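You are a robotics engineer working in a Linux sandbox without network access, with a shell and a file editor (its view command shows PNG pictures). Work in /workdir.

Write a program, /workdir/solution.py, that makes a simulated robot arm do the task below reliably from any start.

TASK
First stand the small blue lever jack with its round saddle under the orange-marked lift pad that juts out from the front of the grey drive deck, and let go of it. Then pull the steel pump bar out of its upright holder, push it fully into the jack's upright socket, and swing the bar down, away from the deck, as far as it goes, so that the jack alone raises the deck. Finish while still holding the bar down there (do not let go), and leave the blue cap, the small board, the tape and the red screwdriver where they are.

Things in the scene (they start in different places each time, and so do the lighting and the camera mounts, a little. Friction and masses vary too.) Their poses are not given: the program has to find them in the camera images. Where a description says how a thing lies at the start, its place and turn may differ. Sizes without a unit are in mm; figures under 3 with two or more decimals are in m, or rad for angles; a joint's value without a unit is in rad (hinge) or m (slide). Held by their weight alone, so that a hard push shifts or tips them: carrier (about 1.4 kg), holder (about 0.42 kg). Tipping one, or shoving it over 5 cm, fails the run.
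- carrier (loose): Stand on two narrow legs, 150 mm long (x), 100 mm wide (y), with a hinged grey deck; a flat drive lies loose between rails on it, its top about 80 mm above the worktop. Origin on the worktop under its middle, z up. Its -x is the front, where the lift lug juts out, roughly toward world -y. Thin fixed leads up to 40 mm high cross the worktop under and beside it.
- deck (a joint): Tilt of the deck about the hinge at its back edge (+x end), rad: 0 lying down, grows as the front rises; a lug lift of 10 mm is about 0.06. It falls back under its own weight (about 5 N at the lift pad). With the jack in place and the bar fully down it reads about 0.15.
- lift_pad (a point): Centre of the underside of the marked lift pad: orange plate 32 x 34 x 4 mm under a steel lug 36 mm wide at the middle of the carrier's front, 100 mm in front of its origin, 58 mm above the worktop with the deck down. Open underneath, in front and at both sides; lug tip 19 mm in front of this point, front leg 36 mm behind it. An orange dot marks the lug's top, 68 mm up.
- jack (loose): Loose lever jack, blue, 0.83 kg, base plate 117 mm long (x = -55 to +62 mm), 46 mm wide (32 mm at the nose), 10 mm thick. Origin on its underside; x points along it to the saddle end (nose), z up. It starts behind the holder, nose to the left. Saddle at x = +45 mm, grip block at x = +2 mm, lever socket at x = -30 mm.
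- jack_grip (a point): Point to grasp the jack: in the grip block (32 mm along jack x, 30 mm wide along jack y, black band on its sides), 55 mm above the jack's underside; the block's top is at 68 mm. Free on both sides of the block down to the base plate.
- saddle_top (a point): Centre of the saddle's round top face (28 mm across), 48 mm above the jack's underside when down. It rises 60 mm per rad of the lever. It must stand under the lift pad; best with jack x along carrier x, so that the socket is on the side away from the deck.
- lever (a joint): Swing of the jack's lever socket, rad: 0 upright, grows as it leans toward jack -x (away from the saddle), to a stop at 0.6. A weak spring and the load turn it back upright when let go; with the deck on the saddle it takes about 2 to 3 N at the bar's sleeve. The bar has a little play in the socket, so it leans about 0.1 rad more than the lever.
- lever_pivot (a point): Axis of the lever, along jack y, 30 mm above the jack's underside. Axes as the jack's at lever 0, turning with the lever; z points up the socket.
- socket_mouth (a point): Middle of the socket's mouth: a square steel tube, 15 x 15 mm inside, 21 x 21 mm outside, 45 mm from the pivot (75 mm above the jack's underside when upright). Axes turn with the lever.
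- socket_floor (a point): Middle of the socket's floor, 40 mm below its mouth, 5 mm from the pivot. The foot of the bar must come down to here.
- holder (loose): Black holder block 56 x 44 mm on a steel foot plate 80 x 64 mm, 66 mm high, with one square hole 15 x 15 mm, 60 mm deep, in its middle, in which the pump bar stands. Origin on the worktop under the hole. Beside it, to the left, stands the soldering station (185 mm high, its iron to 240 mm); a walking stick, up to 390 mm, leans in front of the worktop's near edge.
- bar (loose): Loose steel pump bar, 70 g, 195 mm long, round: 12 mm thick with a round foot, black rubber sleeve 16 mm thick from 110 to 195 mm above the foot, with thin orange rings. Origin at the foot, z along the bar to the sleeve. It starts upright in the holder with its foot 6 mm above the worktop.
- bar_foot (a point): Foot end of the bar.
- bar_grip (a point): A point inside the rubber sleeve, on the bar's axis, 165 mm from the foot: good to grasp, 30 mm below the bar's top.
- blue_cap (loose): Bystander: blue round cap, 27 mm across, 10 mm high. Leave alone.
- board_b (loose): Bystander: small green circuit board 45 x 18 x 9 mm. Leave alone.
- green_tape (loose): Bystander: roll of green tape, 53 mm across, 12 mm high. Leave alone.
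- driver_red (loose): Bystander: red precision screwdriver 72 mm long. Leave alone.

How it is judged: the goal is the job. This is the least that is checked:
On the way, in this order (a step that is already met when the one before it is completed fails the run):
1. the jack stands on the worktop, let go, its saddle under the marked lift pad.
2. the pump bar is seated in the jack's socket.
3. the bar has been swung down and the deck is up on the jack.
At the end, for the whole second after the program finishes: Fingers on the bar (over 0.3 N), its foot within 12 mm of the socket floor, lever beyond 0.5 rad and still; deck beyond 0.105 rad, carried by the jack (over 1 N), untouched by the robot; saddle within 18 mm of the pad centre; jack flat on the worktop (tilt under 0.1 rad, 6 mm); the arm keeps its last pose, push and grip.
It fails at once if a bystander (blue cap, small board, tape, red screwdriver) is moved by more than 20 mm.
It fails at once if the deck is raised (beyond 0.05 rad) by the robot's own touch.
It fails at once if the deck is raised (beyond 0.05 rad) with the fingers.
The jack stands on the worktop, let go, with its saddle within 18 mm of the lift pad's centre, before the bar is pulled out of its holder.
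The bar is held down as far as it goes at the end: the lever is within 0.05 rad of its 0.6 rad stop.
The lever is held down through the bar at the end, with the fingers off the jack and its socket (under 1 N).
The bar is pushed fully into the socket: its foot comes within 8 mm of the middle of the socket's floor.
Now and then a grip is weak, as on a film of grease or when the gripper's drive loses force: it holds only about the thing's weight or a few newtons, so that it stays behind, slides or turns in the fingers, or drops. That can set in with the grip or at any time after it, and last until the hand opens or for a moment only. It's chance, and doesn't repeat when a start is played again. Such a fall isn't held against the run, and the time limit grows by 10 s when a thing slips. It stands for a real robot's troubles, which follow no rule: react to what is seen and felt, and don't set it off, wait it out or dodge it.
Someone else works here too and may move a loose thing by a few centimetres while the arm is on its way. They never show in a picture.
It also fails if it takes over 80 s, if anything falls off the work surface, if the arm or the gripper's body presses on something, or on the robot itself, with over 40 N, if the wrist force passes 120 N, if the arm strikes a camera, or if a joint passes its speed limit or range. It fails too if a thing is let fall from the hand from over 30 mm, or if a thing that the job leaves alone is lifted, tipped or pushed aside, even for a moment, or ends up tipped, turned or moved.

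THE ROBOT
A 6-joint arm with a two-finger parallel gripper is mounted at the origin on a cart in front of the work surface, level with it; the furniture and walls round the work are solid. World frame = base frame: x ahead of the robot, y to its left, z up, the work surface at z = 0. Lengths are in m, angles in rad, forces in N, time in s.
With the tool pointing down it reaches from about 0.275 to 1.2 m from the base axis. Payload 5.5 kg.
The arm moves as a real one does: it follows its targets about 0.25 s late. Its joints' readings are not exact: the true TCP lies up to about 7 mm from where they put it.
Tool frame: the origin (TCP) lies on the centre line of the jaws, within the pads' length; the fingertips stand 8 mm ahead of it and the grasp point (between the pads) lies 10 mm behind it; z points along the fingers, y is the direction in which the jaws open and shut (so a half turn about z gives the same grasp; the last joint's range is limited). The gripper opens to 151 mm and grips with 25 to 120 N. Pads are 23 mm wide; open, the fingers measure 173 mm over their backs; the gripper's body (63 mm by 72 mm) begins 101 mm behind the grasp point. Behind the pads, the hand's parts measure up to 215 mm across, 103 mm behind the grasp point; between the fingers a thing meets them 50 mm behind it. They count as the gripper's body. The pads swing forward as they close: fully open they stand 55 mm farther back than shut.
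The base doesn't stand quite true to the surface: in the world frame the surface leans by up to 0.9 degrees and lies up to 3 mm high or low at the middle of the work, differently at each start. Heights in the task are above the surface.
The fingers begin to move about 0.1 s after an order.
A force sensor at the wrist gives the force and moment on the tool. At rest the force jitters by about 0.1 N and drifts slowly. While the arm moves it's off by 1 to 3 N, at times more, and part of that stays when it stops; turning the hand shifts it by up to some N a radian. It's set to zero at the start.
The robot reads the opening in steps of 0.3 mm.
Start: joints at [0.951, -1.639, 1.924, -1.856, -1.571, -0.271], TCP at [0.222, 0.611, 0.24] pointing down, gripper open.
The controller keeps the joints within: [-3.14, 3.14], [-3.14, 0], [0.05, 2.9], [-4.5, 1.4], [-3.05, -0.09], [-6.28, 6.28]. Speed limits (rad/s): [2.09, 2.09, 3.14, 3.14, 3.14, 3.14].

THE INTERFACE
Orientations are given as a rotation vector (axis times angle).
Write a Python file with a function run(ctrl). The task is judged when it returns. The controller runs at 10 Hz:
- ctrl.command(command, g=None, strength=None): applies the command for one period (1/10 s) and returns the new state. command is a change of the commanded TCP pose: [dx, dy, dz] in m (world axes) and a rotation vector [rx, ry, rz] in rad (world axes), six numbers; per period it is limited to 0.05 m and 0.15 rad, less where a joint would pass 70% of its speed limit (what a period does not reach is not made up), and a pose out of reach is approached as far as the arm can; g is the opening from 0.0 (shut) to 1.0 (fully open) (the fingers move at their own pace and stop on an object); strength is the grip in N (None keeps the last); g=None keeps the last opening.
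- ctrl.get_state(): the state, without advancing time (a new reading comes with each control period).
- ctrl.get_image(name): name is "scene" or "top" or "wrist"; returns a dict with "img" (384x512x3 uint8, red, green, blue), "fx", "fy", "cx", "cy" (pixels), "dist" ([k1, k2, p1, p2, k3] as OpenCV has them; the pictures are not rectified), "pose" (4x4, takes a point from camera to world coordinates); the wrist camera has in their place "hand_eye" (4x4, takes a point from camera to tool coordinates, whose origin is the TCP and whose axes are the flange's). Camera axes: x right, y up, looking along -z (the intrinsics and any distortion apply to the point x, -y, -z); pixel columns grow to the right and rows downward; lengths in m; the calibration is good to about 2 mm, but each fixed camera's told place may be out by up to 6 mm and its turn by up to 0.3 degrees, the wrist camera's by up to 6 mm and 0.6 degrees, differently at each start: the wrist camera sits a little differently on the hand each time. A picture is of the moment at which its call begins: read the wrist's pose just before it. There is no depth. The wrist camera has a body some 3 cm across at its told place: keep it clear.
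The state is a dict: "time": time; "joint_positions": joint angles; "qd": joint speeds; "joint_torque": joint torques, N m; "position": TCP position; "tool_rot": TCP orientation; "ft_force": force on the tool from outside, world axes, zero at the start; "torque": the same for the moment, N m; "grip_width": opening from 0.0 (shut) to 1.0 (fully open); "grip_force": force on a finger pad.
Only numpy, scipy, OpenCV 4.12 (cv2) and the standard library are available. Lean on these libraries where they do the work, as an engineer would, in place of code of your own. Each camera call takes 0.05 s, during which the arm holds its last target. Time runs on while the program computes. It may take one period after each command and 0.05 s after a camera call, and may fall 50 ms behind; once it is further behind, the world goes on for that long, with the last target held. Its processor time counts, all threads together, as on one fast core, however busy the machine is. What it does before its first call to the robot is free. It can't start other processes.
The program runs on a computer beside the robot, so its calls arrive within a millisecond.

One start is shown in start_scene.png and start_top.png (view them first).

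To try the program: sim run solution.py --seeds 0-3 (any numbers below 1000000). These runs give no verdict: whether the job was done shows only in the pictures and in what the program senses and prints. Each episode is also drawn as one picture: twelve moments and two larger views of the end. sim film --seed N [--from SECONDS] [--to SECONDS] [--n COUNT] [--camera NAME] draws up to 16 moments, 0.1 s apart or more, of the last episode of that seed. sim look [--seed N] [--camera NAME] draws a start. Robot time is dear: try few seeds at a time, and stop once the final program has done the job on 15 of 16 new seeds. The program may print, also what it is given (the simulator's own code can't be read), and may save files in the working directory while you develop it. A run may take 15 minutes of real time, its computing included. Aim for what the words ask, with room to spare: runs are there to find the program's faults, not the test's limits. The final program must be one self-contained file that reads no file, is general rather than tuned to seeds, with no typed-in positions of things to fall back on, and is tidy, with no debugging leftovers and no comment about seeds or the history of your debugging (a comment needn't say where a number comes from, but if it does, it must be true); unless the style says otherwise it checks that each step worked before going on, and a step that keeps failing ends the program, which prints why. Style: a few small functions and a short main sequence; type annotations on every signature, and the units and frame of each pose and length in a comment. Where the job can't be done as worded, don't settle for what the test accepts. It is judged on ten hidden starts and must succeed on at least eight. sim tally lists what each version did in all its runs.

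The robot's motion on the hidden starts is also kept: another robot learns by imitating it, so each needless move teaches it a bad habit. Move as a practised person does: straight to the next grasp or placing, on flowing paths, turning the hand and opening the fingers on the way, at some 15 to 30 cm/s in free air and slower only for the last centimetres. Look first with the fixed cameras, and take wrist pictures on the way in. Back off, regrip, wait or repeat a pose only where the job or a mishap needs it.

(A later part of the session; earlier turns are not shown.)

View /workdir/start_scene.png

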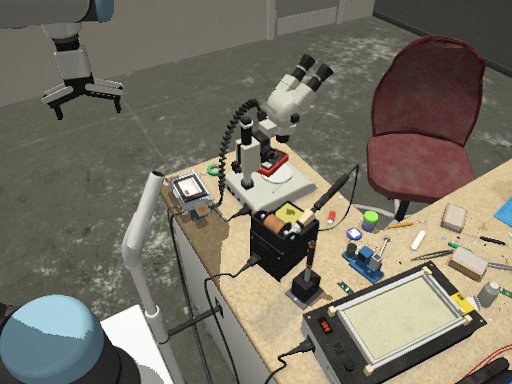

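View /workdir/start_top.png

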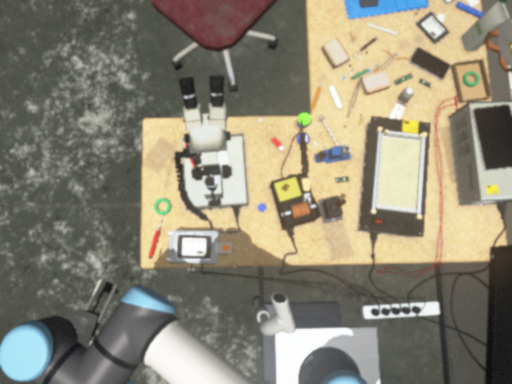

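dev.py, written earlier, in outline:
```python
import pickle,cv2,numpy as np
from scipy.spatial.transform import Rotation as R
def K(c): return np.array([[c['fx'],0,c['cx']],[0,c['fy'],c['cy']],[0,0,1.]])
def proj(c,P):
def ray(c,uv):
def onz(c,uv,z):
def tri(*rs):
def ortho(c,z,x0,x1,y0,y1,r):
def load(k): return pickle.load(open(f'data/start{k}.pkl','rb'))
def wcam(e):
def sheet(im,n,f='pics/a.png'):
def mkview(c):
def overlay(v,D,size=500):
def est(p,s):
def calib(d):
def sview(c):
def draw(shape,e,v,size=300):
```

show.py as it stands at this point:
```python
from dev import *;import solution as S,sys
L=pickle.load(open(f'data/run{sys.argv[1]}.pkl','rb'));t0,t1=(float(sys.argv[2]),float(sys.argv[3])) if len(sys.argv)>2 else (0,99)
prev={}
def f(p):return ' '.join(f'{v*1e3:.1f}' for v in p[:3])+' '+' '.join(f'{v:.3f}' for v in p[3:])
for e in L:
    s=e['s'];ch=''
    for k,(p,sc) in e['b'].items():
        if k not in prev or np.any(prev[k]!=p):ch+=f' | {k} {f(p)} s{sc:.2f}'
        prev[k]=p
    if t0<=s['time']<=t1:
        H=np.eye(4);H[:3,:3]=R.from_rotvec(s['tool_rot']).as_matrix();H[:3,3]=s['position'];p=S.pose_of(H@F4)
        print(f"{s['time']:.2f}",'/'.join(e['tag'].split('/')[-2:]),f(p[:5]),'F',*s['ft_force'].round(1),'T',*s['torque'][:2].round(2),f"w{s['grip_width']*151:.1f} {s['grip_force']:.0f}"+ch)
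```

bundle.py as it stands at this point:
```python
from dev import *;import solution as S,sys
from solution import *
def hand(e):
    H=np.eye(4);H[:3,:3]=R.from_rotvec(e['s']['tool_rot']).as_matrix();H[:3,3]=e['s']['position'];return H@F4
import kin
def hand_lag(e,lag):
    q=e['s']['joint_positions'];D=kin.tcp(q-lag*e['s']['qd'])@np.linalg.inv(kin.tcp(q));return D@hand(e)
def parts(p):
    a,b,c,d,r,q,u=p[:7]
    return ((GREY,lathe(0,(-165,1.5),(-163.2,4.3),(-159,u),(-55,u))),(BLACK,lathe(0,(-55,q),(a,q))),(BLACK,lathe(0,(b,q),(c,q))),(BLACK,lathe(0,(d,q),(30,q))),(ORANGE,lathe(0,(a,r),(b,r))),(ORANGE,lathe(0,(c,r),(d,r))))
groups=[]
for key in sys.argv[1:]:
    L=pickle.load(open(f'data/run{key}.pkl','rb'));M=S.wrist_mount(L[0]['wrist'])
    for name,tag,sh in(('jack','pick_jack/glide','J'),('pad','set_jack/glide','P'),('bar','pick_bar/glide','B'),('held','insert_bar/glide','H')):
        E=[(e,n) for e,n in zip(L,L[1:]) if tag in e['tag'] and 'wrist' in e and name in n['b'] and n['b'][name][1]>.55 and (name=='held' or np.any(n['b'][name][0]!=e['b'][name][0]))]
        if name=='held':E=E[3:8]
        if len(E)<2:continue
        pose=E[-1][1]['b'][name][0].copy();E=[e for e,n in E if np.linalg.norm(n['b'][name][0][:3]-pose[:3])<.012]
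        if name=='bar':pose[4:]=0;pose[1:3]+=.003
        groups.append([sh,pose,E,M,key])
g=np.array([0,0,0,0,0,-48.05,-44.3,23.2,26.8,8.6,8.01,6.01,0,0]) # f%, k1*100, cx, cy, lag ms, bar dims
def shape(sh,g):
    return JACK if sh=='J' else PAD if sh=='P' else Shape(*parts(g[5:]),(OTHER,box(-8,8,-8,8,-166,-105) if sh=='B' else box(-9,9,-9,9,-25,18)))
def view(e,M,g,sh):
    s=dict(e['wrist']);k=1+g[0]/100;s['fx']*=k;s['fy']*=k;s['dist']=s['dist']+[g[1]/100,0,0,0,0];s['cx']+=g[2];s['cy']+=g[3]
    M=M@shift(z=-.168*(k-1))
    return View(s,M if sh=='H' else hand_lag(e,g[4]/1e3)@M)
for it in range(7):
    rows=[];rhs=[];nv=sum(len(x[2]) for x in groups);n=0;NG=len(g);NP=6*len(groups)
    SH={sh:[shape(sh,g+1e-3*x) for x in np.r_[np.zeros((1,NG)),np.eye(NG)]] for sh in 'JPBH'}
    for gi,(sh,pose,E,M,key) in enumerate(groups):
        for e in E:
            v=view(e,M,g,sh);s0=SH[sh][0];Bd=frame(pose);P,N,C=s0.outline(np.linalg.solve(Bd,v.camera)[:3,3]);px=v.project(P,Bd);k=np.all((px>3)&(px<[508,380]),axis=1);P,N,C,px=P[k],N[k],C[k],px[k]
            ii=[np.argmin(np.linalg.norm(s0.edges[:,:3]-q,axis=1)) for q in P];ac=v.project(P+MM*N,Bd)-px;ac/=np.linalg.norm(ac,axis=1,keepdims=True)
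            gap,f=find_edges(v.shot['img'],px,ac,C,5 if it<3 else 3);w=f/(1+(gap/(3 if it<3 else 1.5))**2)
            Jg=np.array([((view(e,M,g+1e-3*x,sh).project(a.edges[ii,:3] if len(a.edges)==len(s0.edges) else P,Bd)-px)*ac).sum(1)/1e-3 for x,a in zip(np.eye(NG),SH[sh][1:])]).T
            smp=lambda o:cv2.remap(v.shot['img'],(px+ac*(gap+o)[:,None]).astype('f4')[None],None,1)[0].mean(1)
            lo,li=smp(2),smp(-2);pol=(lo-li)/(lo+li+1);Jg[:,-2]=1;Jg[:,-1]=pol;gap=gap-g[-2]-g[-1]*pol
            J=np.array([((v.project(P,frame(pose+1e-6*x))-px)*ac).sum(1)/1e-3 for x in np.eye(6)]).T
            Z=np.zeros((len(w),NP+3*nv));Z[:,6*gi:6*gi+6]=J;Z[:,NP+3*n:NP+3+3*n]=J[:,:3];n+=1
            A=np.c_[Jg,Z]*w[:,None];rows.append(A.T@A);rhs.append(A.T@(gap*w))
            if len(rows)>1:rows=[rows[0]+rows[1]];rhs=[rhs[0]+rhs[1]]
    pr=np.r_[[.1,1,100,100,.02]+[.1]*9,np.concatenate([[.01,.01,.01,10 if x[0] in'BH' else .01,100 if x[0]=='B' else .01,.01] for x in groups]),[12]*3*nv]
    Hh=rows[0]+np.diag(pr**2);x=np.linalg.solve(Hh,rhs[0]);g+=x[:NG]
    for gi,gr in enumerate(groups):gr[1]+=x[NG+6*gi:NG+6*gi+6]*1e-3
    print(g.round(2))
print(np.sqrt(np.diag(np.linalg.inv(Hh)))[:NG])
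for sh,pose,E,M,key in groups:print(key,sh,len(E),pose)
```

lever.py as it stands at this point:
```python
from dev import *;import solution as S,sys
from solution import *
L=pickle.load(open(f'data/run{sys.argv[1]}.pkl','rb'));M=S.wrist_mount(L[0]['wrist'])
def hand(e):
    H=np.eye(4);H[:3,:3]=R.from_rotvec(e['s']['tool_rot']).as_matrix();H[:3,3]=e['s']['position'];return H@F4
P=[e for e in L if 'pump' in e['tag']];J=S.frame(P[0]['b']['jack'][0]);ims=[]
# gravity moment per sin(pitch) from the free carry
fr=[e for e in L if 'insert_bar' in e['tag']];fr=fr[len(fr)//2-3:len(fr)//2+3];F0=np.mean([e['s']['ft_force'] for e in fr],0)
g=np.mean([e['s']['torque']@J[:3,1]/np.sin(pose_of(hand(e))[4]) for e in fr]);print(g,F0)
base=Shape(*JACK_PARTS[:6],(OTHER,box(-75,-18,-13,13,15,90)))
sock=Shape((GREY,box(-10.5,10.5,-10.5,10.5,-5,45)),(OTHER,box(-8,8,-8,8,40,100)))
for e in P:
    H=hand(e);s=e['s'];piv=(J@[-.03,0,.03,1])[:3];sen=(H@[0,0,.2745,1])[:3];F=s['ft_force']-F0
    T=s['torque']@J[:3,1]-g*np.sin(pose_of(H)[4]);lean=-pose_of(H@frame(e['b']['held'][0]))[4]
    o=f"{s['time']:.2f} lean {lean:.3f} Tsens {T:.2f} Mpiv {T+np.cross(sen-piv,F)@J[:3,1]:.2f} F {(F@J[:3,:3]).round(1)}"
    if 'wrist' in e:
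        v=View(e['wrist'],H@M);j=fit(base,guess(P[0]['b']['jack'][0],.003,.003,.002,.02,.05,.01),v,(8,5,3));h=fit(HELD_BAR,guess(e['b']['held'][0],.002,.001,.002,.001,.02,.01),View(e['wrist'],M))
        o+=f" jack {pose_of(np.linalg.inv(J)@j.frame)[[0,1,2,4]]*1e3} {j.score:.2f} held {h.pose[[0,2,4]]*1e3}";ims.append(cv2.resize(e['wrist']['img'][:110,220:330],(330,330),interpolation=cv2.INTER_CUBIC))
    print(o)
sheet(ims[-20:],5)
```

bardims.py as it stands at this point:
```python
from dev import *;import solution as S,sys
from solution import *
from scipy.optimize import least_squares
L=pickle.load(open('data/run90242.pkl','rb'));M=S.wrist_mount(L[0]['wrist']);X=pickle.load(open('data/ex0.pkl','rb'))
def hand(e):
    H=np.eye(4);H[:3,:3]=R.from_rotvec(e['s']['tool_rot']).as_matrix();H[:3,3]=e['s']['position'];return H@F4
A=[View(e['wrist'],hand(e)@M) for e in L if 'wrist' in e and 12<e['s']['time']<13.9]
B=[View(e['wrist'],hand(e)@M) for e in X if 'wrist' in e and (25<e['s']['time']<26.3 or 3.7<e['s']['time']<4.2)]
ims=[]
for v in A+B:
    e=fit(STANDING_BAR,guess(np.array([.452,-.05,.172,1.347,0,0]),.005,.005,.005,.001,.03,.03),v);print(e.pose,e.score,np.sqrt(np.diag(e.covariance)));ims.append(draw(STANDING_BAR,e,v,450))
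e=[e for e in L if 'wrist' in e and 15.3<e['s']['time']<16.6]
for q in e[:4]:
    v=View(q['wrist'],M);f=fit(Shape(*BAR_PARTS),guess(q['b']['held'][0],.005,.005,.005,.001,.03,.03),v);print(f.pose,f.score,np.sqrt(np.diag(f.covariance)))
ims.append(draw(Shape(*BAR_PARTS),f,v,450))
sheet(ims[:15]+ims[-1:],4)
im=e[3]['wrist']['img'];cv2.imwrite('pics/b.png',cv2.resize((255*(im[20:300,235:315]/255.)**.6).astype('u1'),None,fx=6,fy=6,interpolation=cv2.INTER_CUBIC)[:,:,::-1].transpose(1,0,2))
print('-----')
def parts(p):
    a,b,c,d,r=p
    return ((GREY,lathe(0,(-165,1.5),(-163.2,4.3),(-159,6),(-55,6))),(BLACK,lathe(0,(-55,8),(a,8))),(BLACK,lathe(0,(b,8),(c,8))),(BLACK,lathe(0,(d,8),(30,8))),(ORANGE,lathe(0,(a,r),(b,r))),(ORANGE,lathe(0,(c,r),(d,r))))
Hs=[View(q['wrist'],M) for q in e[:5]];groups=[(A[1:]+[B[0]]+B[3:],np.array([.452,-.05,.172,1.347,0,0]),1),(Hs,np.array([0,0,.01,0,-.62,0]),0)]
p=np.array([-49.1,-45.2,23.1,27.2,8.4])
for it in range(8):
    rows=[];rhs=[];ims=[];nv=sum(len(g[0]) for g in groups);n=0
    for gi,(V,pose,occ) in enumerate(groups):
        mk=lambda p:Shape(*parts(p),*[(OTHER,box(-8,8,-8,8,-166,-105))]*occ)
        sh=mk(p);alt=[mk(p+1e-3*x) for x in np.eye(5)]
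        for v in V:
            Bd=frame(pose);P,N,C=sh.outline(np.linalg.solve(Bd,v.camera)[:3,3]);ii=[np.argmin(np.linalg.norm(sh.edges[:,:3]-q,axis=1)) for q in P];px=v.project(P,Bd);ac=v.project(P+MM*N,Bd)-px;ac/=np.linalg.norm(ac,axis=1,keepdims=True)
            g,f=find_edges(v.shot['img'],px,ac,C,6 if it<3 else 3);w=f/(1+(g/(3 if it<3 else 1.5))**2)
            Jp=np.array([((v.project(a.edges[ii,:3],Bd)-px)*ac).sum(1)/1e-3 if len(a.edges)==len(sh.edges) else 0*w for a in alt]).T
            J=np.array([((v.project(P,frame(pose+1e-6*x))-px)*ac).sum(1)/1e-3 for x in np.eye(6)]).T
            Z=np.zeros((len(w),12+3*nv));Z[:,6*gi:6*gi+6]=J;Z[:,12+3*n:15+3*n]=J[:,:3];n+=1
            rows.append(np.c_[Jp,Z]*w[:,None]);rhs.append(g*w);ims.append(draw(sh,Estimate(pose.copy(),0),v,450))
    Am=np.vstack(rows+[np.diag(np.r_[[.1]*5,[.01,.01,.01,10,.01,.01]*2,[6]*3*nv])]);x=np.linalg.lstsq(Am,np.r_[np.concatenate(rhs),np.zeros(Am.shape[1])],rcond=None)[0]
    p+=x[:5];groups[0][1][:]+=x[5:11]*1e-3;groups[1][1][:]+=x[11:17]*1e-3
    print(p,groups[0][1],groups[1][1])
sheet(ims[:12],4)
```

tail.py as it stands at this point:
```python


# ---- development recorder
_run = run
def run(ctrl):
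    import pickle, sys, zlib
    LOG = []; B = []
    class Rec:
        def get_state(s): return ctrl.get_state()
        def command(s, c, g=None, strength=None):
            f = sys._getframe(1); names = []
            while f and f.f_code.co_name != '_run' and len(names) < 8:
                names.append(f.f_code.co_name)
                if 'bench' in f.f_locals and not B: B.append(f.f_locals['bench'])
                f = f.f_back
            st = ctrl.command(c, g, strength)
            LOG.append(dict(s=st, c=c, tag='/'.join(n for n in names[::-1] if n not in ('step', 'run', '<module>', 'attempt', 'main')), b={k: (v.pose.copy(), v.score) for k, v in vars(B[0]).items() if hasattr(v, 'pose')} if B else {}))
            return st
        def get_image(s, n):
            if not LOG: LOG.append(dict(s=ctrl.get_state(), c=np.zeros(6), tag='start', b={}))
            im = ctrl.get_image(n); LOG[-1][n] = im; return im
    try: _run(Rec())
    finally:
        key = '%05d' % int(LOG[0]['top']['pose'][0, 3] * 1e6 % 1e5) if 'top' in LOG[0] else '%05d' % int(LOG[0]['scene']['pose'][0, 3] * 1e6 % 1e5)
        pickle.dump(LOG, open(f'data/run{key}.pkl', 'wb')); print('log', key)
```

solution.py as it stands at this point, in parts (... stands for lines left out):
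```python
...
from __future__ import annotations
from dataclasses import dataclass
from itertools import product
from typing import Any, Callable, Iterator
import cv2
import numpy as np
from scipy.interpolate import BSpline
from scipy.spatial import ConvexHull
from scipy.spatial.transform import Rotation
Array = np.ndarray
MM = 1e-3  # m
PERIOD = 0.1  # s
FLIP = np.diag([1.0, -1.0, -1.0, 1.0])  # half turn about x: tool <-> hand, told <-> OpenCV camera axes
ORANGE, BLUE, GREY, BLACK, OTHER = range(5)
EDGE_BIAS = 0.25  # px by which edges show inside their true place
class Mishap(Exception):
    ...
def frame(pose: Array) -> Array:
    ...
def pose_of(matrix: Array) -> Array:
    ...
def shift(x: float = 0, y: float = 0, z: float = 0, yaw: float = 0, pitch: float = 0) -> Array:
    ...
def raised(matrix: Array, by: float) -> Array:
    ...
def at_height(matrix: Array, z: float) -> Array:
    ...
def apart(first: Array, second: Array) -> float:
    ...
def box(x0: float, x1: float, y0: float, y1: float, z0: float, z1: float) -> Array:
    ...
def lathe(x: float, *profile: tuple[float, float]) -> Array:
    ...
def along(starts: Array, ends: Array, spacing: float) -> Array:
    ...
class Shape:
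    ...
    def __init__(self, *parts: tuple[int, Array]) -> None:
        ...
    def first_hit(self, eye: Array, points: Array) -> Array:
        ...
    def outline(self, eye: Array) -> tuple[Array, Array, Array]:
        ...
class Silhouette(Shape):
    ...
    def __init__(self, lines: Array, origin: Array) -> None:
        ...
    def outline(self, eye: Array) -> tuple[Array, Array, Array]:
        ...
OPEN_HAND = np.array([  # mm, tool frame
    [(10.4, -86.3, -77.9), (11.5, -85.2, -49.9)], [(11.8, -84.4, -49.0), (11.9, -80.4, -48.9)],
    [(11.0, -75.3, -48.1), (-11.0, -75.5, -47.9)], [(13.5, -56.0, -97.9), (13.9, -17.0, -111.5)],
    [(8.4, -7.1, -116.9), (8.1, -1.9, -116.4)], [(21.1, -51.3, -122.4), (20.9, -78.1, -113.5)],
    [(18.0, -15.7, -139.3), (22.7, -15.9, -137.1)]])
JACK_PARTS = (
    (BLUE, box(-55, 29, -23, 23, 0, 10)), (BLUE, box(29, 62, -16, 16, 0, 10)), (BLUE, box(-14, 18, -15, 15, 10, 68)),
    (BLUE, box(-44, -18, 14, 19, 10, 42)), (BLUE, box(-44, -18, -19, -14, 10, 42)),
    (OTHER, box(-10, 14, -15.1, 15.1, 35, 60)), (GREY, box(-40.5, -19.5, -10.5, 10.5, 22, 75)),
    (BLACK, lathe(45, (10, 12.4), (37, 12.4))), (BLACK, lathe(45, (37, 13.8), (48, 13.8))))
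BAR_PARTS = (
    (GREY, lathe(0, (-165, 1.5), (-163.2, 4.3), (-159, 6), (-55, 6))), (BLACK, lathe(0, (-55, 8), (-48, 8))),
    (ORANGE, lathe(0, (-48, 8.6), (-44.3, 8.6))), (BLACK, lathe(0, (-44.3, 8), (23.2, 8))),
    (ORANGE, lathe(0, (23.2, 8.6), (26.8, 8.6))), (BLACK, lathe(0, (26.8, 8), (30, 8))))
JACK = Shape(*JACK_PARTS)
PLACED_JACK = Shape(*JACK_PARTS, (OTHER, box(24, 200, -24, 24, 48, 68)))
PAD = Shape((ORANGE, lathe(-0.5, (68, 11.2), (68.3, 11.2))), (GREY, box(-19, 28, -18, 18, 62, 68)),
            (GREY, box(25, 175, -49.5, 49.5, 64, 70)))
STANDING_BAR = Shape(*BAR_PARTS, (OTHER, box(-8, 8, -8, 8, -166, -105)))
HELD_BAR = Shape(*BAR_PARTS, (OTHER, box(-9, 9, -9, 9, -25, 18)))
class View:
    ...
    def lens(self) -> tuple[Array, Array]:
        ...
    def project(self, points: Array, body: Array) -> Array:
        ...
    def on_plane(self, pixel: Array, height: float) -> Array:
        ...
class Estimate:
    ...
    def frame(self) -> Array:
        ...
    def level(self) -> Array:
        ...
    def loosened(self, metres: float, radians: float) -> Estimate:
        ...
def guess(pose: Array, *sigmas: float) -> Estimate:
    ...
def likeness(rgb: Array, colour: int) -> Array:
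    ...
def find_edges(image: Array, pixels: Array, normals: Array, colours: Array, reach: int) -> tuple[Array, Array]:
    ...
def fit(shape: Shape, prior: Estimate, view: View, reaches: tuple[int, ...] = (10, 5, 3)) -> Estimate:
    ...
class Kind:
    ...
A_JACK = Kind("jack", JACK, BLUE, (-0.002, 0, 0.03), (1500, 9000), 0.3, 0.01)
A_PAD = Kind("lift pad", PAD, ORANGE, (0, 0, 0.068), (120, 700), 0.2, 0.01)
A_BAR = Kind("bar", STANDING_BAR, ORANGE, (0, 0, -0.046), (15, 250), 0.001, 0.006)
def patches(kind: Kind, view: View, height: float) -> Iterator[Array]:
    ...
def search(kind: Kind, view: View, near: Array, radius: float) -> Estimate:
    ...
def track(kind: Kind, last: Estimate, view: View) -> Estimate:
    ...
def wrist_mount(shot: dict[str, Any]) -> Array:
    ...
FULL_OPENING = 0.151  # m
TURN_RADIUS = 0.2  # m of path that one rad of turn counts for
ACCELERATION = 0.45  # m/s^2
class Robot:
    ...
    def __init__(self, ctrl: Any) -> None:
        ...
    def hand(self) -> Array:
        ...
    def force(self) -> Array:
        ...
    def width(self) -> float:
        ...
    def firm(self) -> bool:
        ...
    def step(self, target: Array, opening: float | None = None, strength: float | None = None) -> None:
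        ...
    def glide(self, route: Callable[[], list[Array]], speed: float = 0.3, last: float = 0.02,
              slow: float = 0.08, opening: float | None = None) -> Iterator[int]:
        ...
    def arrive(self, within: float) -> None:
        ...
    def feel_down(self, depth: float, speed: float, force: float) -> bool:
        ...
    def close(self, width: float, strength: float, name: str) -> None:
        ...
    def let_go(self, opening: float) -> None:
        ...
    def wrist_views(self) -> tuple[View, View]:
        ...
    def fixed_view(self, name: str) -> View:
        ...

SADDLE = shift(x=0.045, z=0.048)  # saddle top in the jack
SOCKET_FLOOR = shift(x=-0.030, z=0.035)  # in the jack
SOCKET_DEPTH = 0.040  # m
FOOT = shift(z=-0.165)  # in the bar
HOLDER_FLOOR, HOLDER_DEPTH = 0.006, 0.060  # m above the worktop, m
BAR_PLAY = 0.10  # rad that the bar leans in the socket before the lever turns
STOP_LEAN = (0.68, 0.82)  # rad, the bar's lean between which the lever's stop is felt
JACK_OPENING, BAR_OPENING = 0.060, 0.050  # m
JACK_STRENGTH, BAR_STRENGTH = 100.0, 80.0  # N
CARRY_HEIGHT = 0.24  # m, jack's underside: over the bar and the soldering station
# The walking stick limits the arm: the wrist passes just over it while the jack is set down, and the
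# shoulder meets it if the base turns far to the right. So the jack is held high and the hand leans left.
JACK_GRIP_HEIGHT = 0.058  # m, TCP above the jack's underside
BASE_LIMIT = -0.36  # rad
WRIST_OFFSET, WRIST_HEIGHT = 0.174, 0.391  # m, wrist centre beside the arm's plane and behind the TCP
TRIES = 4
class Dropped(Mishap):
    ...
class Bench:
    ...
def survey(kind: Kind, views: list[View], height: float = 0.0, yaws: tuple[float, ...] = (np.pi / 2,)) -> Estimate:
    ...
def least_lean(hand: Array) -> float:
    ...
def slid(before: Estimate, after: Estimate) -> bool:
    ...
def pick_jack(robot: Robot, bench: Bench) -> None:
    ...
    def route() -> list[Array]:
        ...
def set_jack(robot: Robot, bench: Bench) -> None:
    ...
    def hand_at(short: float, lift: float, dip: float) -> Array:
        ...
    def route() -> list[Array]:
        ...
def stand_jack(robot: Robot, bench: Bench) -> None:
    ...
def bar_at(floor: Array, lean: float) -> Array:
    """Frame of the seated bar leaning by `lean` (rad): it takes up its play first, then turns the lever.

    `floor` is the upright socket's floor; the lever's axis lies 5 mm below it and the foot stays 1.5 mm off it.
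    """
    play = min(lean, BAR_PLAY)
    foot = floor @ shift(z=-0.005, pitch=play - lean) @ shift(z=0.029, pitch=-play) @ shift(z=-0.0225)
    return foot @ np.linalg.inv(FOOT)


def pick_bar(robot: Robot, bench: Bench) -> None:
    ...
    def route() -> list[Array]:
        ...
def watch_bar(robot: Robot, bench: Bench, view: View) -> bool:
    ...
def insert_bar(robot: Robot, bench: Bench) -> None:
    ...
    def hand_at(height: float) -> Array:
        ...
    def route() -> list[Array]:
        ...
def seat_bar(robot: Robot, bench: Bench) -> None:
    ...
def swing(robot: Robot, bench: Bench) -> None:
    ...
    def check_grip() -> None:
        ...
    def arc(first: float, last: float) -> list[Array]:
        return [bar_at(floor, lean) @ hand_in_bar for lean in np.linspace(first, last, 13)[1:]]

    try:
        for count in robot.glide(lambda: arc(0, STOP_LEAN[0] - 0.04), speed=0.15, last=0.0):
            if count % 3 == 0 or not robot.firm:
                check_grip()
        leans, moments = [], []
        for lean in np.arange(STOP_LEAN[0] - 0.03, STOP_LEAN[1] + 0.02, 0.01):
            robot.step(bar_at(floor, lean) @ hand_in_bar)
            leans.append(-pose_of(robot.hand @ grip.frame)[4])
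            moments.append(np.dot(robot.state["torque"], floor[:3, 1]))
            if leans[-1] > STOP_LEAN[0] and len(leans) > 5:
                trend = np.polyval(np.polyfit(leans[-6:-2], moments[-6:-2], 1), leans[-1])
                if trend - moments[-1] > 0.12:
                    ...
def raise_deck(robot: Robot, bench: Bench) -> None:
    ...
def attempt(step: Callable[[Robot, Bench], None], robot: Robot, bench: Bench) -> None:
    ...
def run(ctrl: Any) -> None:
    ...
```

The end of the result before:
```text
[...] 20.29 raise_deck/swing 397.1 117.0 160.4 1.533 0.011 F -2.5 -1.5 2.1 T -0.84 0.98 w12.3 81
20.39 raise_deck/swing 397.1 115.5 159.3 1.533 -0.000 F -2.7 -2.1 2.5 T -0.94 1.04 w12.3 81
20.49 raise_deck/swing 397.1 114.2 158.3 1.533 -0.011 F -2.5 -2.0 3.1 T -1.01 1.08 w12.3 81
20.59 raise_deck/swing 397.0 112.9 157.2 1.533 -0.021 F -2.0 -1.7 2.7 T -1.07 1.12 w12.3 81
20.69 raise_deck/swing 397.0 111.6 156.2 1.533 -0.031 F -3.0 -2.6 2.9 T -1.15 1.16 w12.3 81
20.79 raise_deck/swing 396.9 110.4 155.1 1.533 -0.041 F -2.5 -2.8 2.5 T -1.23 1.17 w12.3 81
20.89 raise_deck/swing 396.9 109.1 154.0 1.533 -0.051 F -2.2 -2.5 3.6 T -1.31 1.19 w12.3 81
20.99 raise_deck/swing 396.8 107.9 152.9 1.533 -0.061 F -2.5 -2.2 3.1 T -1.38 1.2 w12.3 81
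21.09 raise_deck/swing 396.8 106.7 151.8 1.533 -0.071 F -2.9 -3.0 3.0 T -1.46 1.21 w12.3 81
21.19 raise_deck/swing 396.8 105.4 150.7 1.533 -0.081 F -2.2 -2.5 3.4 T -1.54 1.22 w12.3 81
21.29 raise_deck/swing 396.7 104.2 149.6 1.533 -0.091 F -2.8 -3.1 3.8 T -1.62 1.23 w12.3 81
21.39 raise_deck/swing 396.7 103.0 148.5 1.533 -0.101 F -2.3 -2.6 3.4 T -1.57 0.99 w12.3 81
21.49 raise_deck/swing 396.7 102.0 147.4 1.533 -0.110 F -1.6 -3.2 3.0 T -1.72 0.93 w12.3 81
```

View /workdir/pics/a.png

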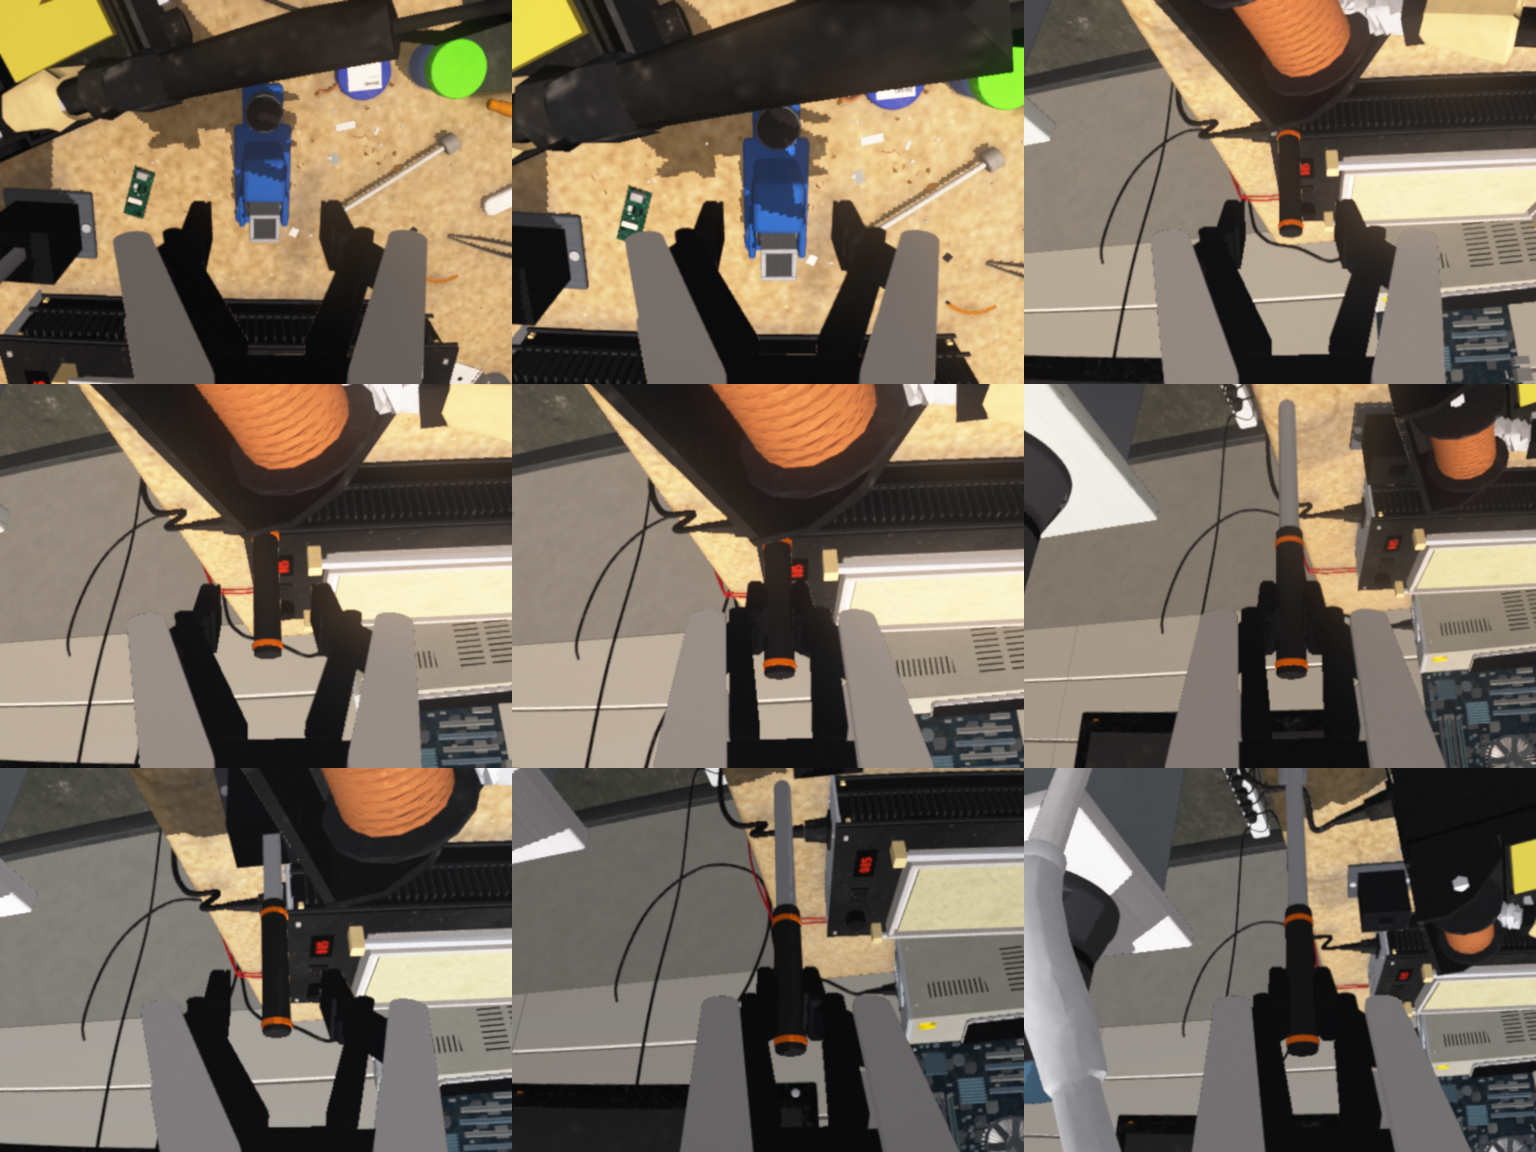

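```bash
cd /workdir; cat > lever2.py <<'E'
from dev import *;import solution as S,sys
from solution import *
def hand(e):
    H=np.eye(4);H[:3,:3]=R.from_rotvec(e['s']['tool_rot']).as_matrix();H[:3,3]=e['s']['position'];return H@F4
base=Shape(*JACK_PARTS[:3],(OTHER,box(-50,-18,-20,20,10,42)),(OTHER,box(-85,-10,-13,13,15,90)))
sock=Shape((GREY,box(-10.5,10.5,-10.5,10.5,10,45)),(OTHER,box(-14,8,-7.5,7.5,40,100)),(OTHER,box(-12,12,-12,12,0,15)))
ims=[]
for key in sys.argv[1:]:
    L=pickle.load(open(f'data/run{key}.pkl','rb'));M=S.wrist_mount(L[0]['wrist'])
    P=[e for e in L if ('pump' in e['tag'] or 'swing' in e['tag']) and 'wrist' in e];J=P[0]['b']['jack'][0]
    g=[e for e in L if 'pick_bar/close' in e['tag']][-1];phi=pose_of(hand(g))[4]
    for e in P[::2][-9:]+P[-1:]:
        H=hand(e);v=View(e['wrist'],H@M);lean=phi-pose_of(H)[4]
        j=fit(base,guess(J*[1,1,1,1,0,0],.003,.003,.0005,.02,.001,.005),v,(8,5,3));piv=j.frame@shift(x=-.03,z=.03)
        s=fit(sock,guess(np.r_[pose_of(piv)[:4],-(max(lean-.12,0)),0],.0001,.0001,.0001,.001,.2,.02),v,(6,4,3))
        print(key,f"{e['s']['time']:.2f} lean {lean:.3f} lever {-s.pose[4]:.3f} play {lean+s.pose[4]:.3f} sd {s.covariance[4,4]**.5:.3f}",(np.linalg.inv(frame(J))@j.frame)[:3,3].round(4)*1e3,round(j.score,2),round(s.score,2))
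    class V:image=v.shot['img']
    px=np.vstack([v.project(sh.outline(np.linalg.solve(q.frame,v.camera)[:3,3])[0],q.frame) for sh,q in((base,j),(sock,s))]);px=px[px[:,1]>0];ims.append(overlay(V,dict(pixels=px,agree=np.ones(len(px))),500))
sheet(ims,3)
E
python3 lever2.py 66662 90242 07315 72092 69681
```

View /workdir/pics/a.png

```text
66662 21.62 lean 0.600 lever 0.468 play 0.133 sd 0.028 [ 0.2  0.3 -0. ] 0.9 0.74
66662 21.92 lean 0.621 lever 0.482 play 0.139 sd 0.028 [0.  0.3 0. ] 0.9 0.67
66662 22.22 lean 0.641 lever 0.497 play 0.144 sd 0.027 [-0.   0.4  0. ] 0.83 0.74
66662 22.52 lean 0.661 lever 0.530 play 0.131 sd 0.028 [0.3 0.3 0. ] 0.78 0.61
66662 22.82 lean 0.681 lever 0.571 play 0.110 sd 0.029 [1.1 0.3 0. ] 0.81 0.75
66662 23.12 lean 0.701 lever 0.583 play 0.118 sd 0.028 [0.8 0.3 0. ] 0.86 0.71
66662 23.42 lean 0.721 lever 0.600 play 0.121 sd 0.028 [0.6 0.4 0. ] 0.86 0.71
66662 23.72 lean 0.741 lever 0.621 play 0.120 sd 0.028 [0.7 0.3 0. ] 0.86 0.74
66662 24.02 lean 0.761 lever 0.640 play 0.121 sd 0.028 [ 0.8  0.3 -0. ] 0.86 0.7
66662 24.17 lean 0.771 lever 0.637 play 0.134 sd 0.083 [ 0.5  0.3 -0. ] 0.93 0.62
90242 18.55 lean 0.040 lever 0.051 play -0.011 sd 0.054 [0. 0. 0.] 0.0 0.53
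90242 19.25 lean 0.370 lever 0.222 play 0.148 sd 0.032 [0. 0. 0.] 0.0 0.76
90242 20.65 lean 0.700 lever 0.546 play 0.154 sd 0.031 [ 0.   0.4 -0. ] 0.84 0.75
90242 20.65 lean 0.700 lever 0.546 play 0.154 sd 0.031 [ 0.   0.4 -0. ] 0.84 0.75
07315 18.65 lean 0.038 lever 0.015 play 0.023 sd 0.028 [-0.  0. -0.] 0.0 0.65
07315 19.35 lean 0.371 lever 0.247 play 0.123 sd 0.033 [0.  0.6 0. ] 0.68 0.67
07315 20.85 lean 0.707 lever 0.548 play 0.159 sd 0.032 [-1.1  0.3  0. ] 0.94 0.59
07315 20.85 lean 0.707 lever 0.548 play 0.159 sd 0.032 [-1.1  0.3  0. ] 0.94 0.59
72092 19.32 lean 0.035 lever 0.009 play 0.026 sd 0.029 [ 1.2 -0.4  0. ] 0.35 0.68
72092 20.02 lean 0.365 lever 0.165 play 0.200 sd 0.028 [-1.4  0.1  0. ] 0.68 0.61
72092 22.32 lean 0.785 lever 0.642 play 0.143 sd 0.031 [0.9 0.2 0. ] 0.91 0.68
72092 22.32 lean 0.785 lever 0.642 play 0.143 sd 0.031 [0.9 0.2 0. ] 0.91 0.68
69681 18.79 lean 0.035 lever 0.026 play 0.009 sd 0.027 [ 1.3 -0.2  0. ] 0.31 0.68
69681 19.49 lean 0.365 lever 0.263 play 0.102 sd 0.024 [1.2 0.2 0. ] 0.74 0.68
69681 21.49 lean 0.755 lever 0.639 play 0.116 sd 0.022 [ 0.2  0.3 -0.1] 0.91 0.62
69681 21.49 lean 0.755 lever 0.639 play 0.116 sd 0.022 [ 0.2  0.3 -0.1] 0.91 0.62
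```

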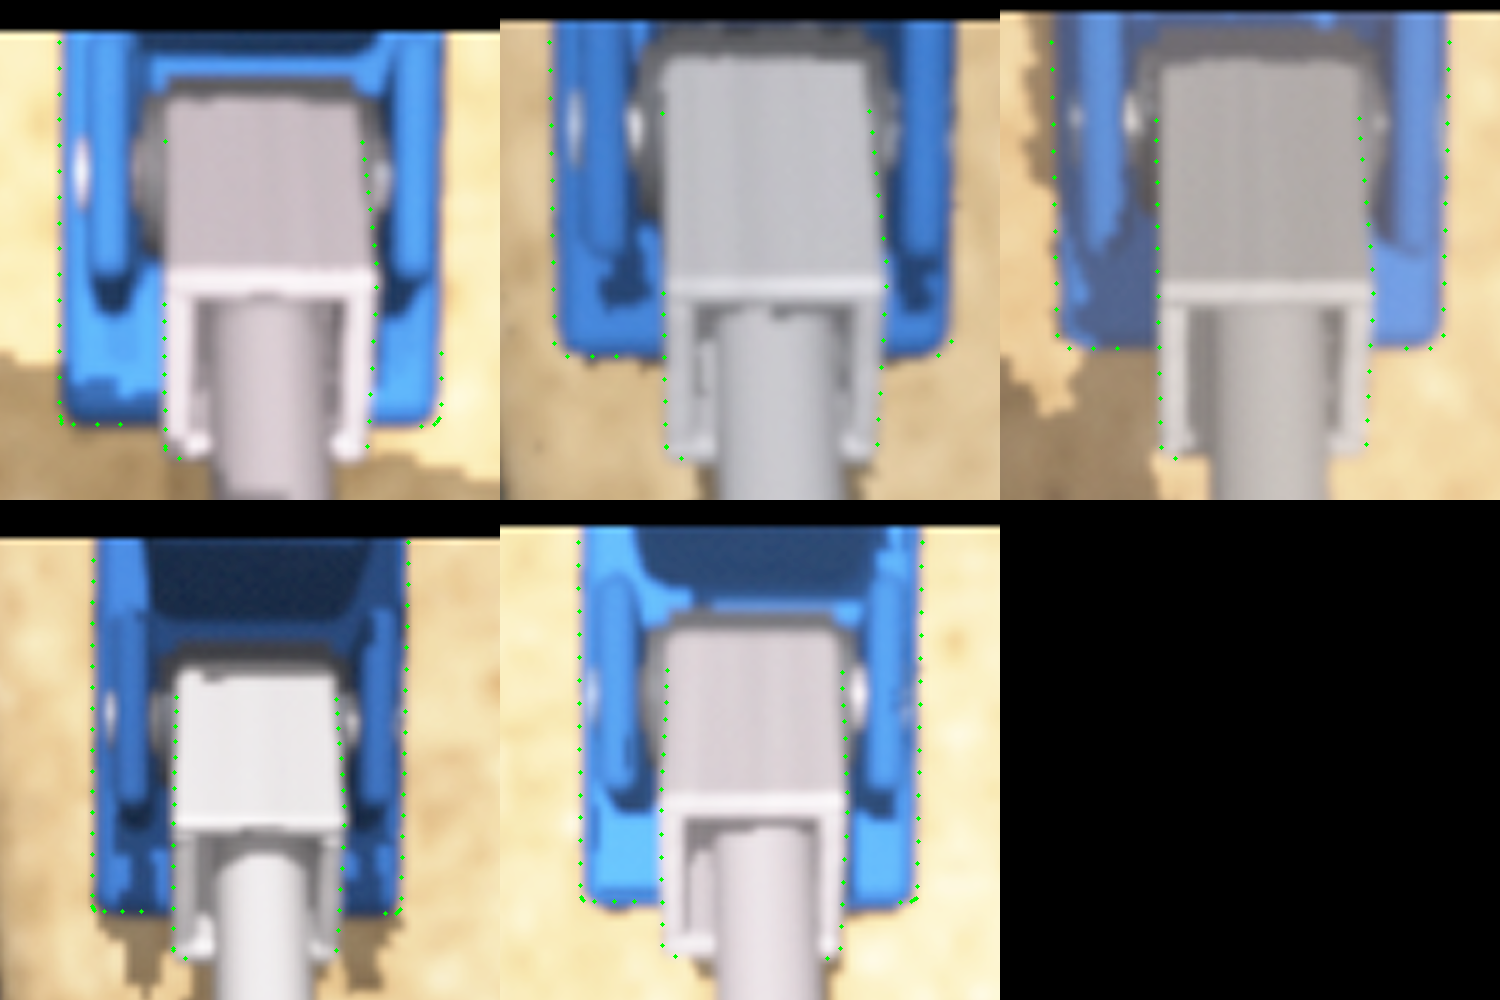

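```bash
cd /workdir; python3 - <<'E'
s=open('solution.py').read()
s=s.replace("STOP_LEAN = (0.68, 0.82)","STOP_LEAN = (0.68, 0.90)").replace("if trend - moments[-1] > 0.12:","robot.step(robot.target);robot.wrist_views();robot.fixed_view('scene');robot.fixed_view('top')\n                if lean>0.895:").replace("@ shift(z=-0.0225)","@ shift(z=-0.0215)")
open('exp.py','w').write(s+open('tail.py').read())
E
sim run exp.py --seeds 16 | tee out.txt; k=$(grep -o "log [0-9]*" out.txt | cut -c5-); python3 summ.py; python3 - $k <<'E'
from dev import *;import solution as S,sys
from solution import *
def hand(e):
    H=np.eye(4);H[:3,:3]=R.from_rotvec(e['s']['tool_rot']).as_matrix();H[:3,3]=e['s']['position'];return H@F4
L=pickle.load(open(f'data/run{sys.argv[1]}.pkl','rb'));P=[e for e in L if 'swing' in e['tag'] and 'scene' in e];J=frame(P[0]['b']['jack'][0]);M=wrist_mount(L[0]['wrist'])
fr=[e for e in L if 'insert_bar/glide' in e['tag']][-6:];F0=np.mean([e['s']['ft_force'] for e in fr],0)
g=np.mean([e['s']['torque']@J[:3,1]/np.sin(pose_of(hand(e))[4]) for e in fr]);col=[];sc=[]
for e in P:
    H=hand(e);s=e['s'];piv=(J@[-.03,0,.03,1])[:3];sen=(H@[0,0,.2745,1])[:3];F=s['ft_force']-F0
    T=s['torque']@J[:3,1]-g*np.sin(pose_of(H)[4]);lean=-pose_of(H@frame(e['b']['held'][0]))[4]
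    print(f"{s['time']:.2f} lean {lean:.3f} Tsens {T:.2f} Mpiv {T+np.cross(sen-piv,F)@J[:3,1]:.2f} F {(F@J[:3,:3]).round(1)}")
    u=int(View(e['wrist'],H@M).project(np.array([[-.05,.018,.01]]),J)[0,0]);o=cv2.resize(e['wrist']['img'][:70,u-5:u+5],(70,490),interpolation=cv2.INTER_CUBIC);cv2.putText(o,f'{lean:.2f}',(3,480),0,.6,(255,0,0),2);col.append(o)
    sc.append(cv2.resize(e['scene']['img'][165:275,165:250],None,fx=3,fy=3,interpolation=cv2.INTER_CUBIC))
sheet(col,len(col));sheet(sc[::2],6,'pics/b.png')
E
```

View /workdir/pics/a.png

View /workdir/pics/b.png

```text
seed 16: stopped at 28.57 s: the program stopped with an error, or used up its computing time (28.57 s, 0.22 s of it while the program computed)
  peaks (forces smoothed over 0.04 s; joint_speed as a share of its limit): {'wrist_N': 36.87, 'joint_speed': 0.27}; upsets: ['jack was moved 20 mm at 3.2 s']
  printed:
    Traceback (most recent call last):
      File "/workdir/exp.py", line 784, in run
        pickle.dump(LOG, open(f'data/run{key}.pkl', 'wb')); print('log', key)
        ~~~~~~~~~~~^^^^^^^^^^^^^^^^^^^^^^^^^^^^^^^^^^^^^^^
    OSError: [Errno 27] File too large
    Done: the bar is held down at the lever's stop.
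seed 16 drawn, picture: /workdir/pics/film_41_16.png
1 run
Traceback (most recent call last):
  File "<stdin>", line 5, in <module>
IndexError: list index out of range
```

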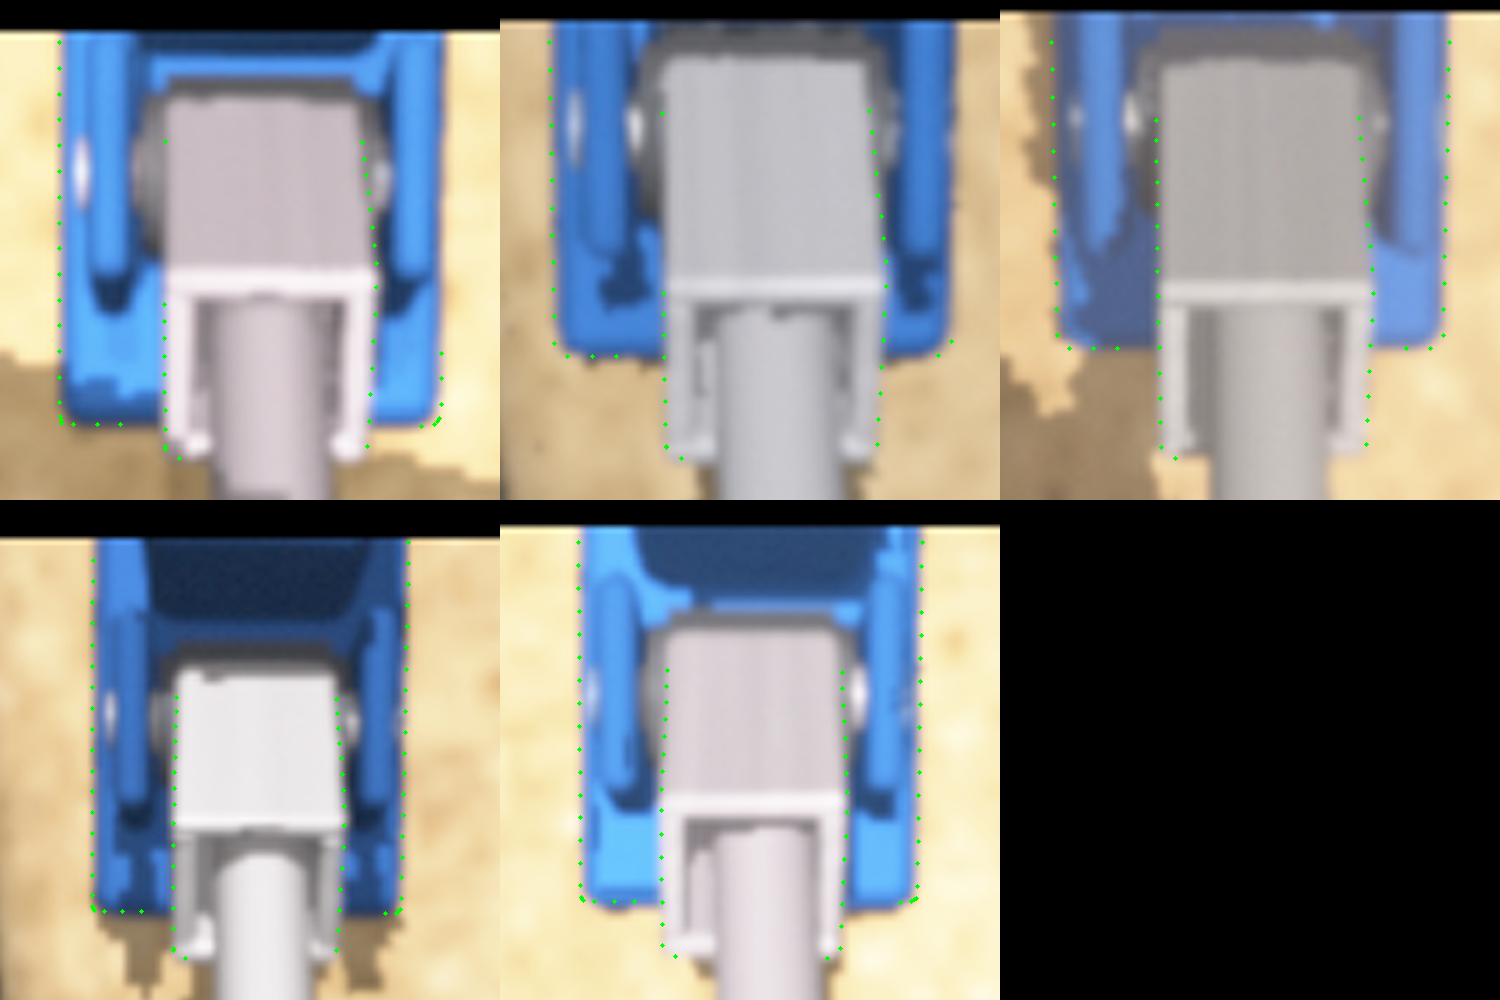

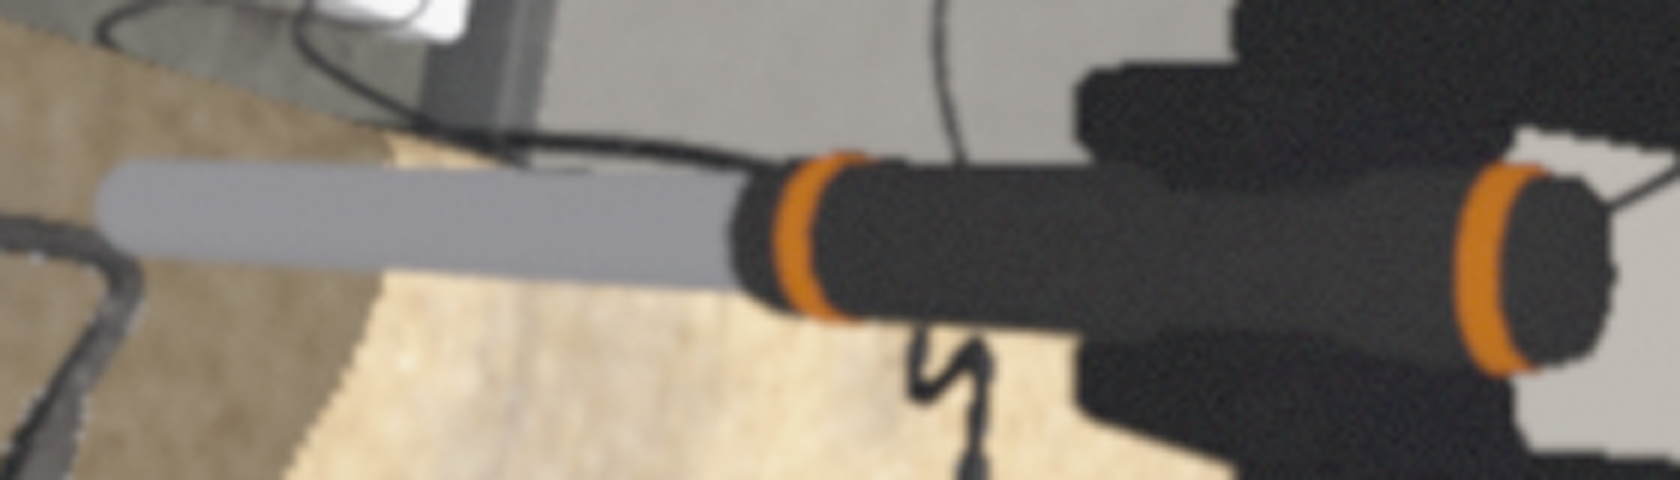

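```bash
cd /workdir; ls -laS data | head -5; rm $(ls -S data/run* | head -1); sed -i "s/;robot.fixed_view('top')//" exp.py
cat > tip.py <<'E'
from dev import *;import solution as S,sys
from solution import *
def hand(e):
    H=np.eye(4);H[:3,:3]=R.from_rotvec(e['s']['tool_rot']).as_matrix();H[:3,3]=e['s']['position'];return H@F4
L=pickle.load(open(f'data/run{sys.argv[1]}.pkl','rb'));P=[e for e in L if 'swing' in e['tag'] and 'scene' in e];J=frame(P[0]['b']['jack'][0]);M=wrist_mount(L[0]['wrist'])
fr=[e for e in L if 'insert_bar/glide' in e['tag']][-6:];F0=np.mean([e['s']['ft_force'] for e in fr],0)
g=np.mean([e['s']['torque']@J[:3,1]/np.sin(pose_of(hand(e))[4]) for e in fr]);col=[];sc=[]
for e in P:
    H=hand(e);s=e['s'];piv=(J@[-.03,0,.03,1])[:3];sen=(H@[0,0,.2745,1])[:3];F=s['ft_force']-F0
    T=s['torque']@J[:3,1]-g*np.sin(pose_of(H)[4]);lean=-pose_of(H@frame(e['b']['held'][0]))[4]
    print(f"{s['time']:.2f} lean {lean:.3f} Tsens {T:.2f} Mpiv {T+np.cross(sen-piv,F)@J[:3,1]:.2f} F {(F@J[:3,:3]).round(1)}")
    u=int(View(e['wrist'],H@M).project(np.array([[-.05,.018,.01]]),J)[0,0]);o=cv2.resize(e['wrist']['img'][:70,u-5:u+5],(70,490),interpolation=cv2.INTER_CUBIC);cv2.putText(o,f'{lean:.2f}',(3,480),0,.6,(255,0,0),2);col.append(o)
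    sc.append(cv2.resize(e['scene']['img'][165:275,165:250],None,fx=3,fy=3,interpolation=cv2.INTER_CUBIC))
sheet(col,len(col));sheet(sc[::2],6,'pics/b.png')
E
sed -i "s/im = ctrl.get_image(n); LOG\[-1\]\[n\] = im; return im/im = ctrl.get_image(n); LOG[-1][n] = dict(im, img=im['img'] if len(LOG)<2 or n!='scene' else im['img'][:290,:260].copy()); return im/" exp.py
sim run exp.py --seeds 16 | tee out.txt; k=$(grep -o "log [0-9]*" out.txt | cut -c5-); python3 summ.py; python3 tip.py $k
```

```text
total 349640
-rw-r--r-- 1 agent agent 67108864 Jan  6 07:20 run67045.pkl
-rw-r--r-- 1 agent agent 58554446 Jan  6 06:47 ex0.pkl
-rw-r--r-- 1 agent agent 47991380 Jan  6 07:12 run66662.pkl
-rw-r--r-- 1 agent agent 33235812 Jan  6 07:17 run72092.pkl
seed 16: ran (28.77 s, 0.23 s of it while the program computed)
  peaks (forces smoothed over 0.04 s; joint_speed as a share of its limit): {'wrist_N': 36.3, 'joint_speed': 0.27}; upsets: ['jack was moved 20 mm at 3.2 s']
  printed:
    Done: the bar is held down at the lever's stop.
    log 67045
seed 16 drawn, picture: /workdir/pics/film_42_16.png
1 run
67045 q1min -0.373 jack mv22 z8.2 s0.68 pad mv10 z2.5 s0.72 bar mv8 z178.6 s0.62 | setF 35 z5.6 | miss 1.5 floor 2.4 F38 lat3.8 held -0.739 s0.89 | lean 0.895 F[-2.7 -5.4 15.4]
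21.52 lean 0.695 Tsens 0.08 Mpiv -0.01 F [-1.   2.2  3.1]
21.82 lean 0.710 Tsens 0.12 Mpiv 0.52 F [0.2 2.4 3.2]
22.12 lean 0.721 Tsens 0.17 Mpiv 0.43 F [-0.2  2.5  3.3]
22.43 lean 0.731 Tsens 0.23 Mpiv 0.19 F [-0.9  2.7  2.8]
22.73 lean 0.741 Tsens 0.26 Mpiv 0.43 F [-0.6  2.5  3.4]
23.02 lean 0.751 Tsens 0.26 Mpiv 0.35 F [-0.7  2.2  3.1]
23.32 lean 0.761 Tsens 0.23 Mpiv 0.31 F [-0.9  1.9  3.5]
23.62 lean 0.771 Tsens 0.08 Mpiv 0.36 F [-0.6  1.3  4.1]
23.93 lean 0.781 Tsens -0.18 Mpiv 0.66 F [0.6 1.4 4.7]
24.23 lean 0.791 Tsens -0.30 Mpiv 0.52 F [0.2 1.9 5.4]
24.52 lean 0.801 Tsens -0.43 Mpiv 0.71 F [1.  2.8 5.4]
24.82 lean 0.811 Tsens -0.48 Mpiv 0.83 F [1.  2.6 6.7]
25.12 lean 0.821 Tsens -0.45 Mpiv 0.97 F [0.7 2.6 7.7]
25.43 lean 0.831 Tsens -0.23 Mpiv 0.88 F [-0.7  3.5  9.1]
25.73 lean 0.841 Tsens -0.06 Mpiv 1.11 F [-1.2  2.8 10.5]
26.02 lean 0.851 Tsens 0.24 Mpiv 1.26 F [-2.   2.7 11.3]
26.32 lean 0.860 Tsens 0.54 Mpiv 1.53 F [-2.8  2.5 12.7]
26.62 lean 0.870 Tsens 0.82 Mpiv 1.73 F [-3.7  3.4 14. ]
26.93 lean 0.880 Tsens 0.99 Mpiv 1.83 F [-4.5  2.3 15. ]
27.23 lean 0.890 Tsens 1.02 Mpiv 1.59 F [-5.6  2.6 15.4]
```

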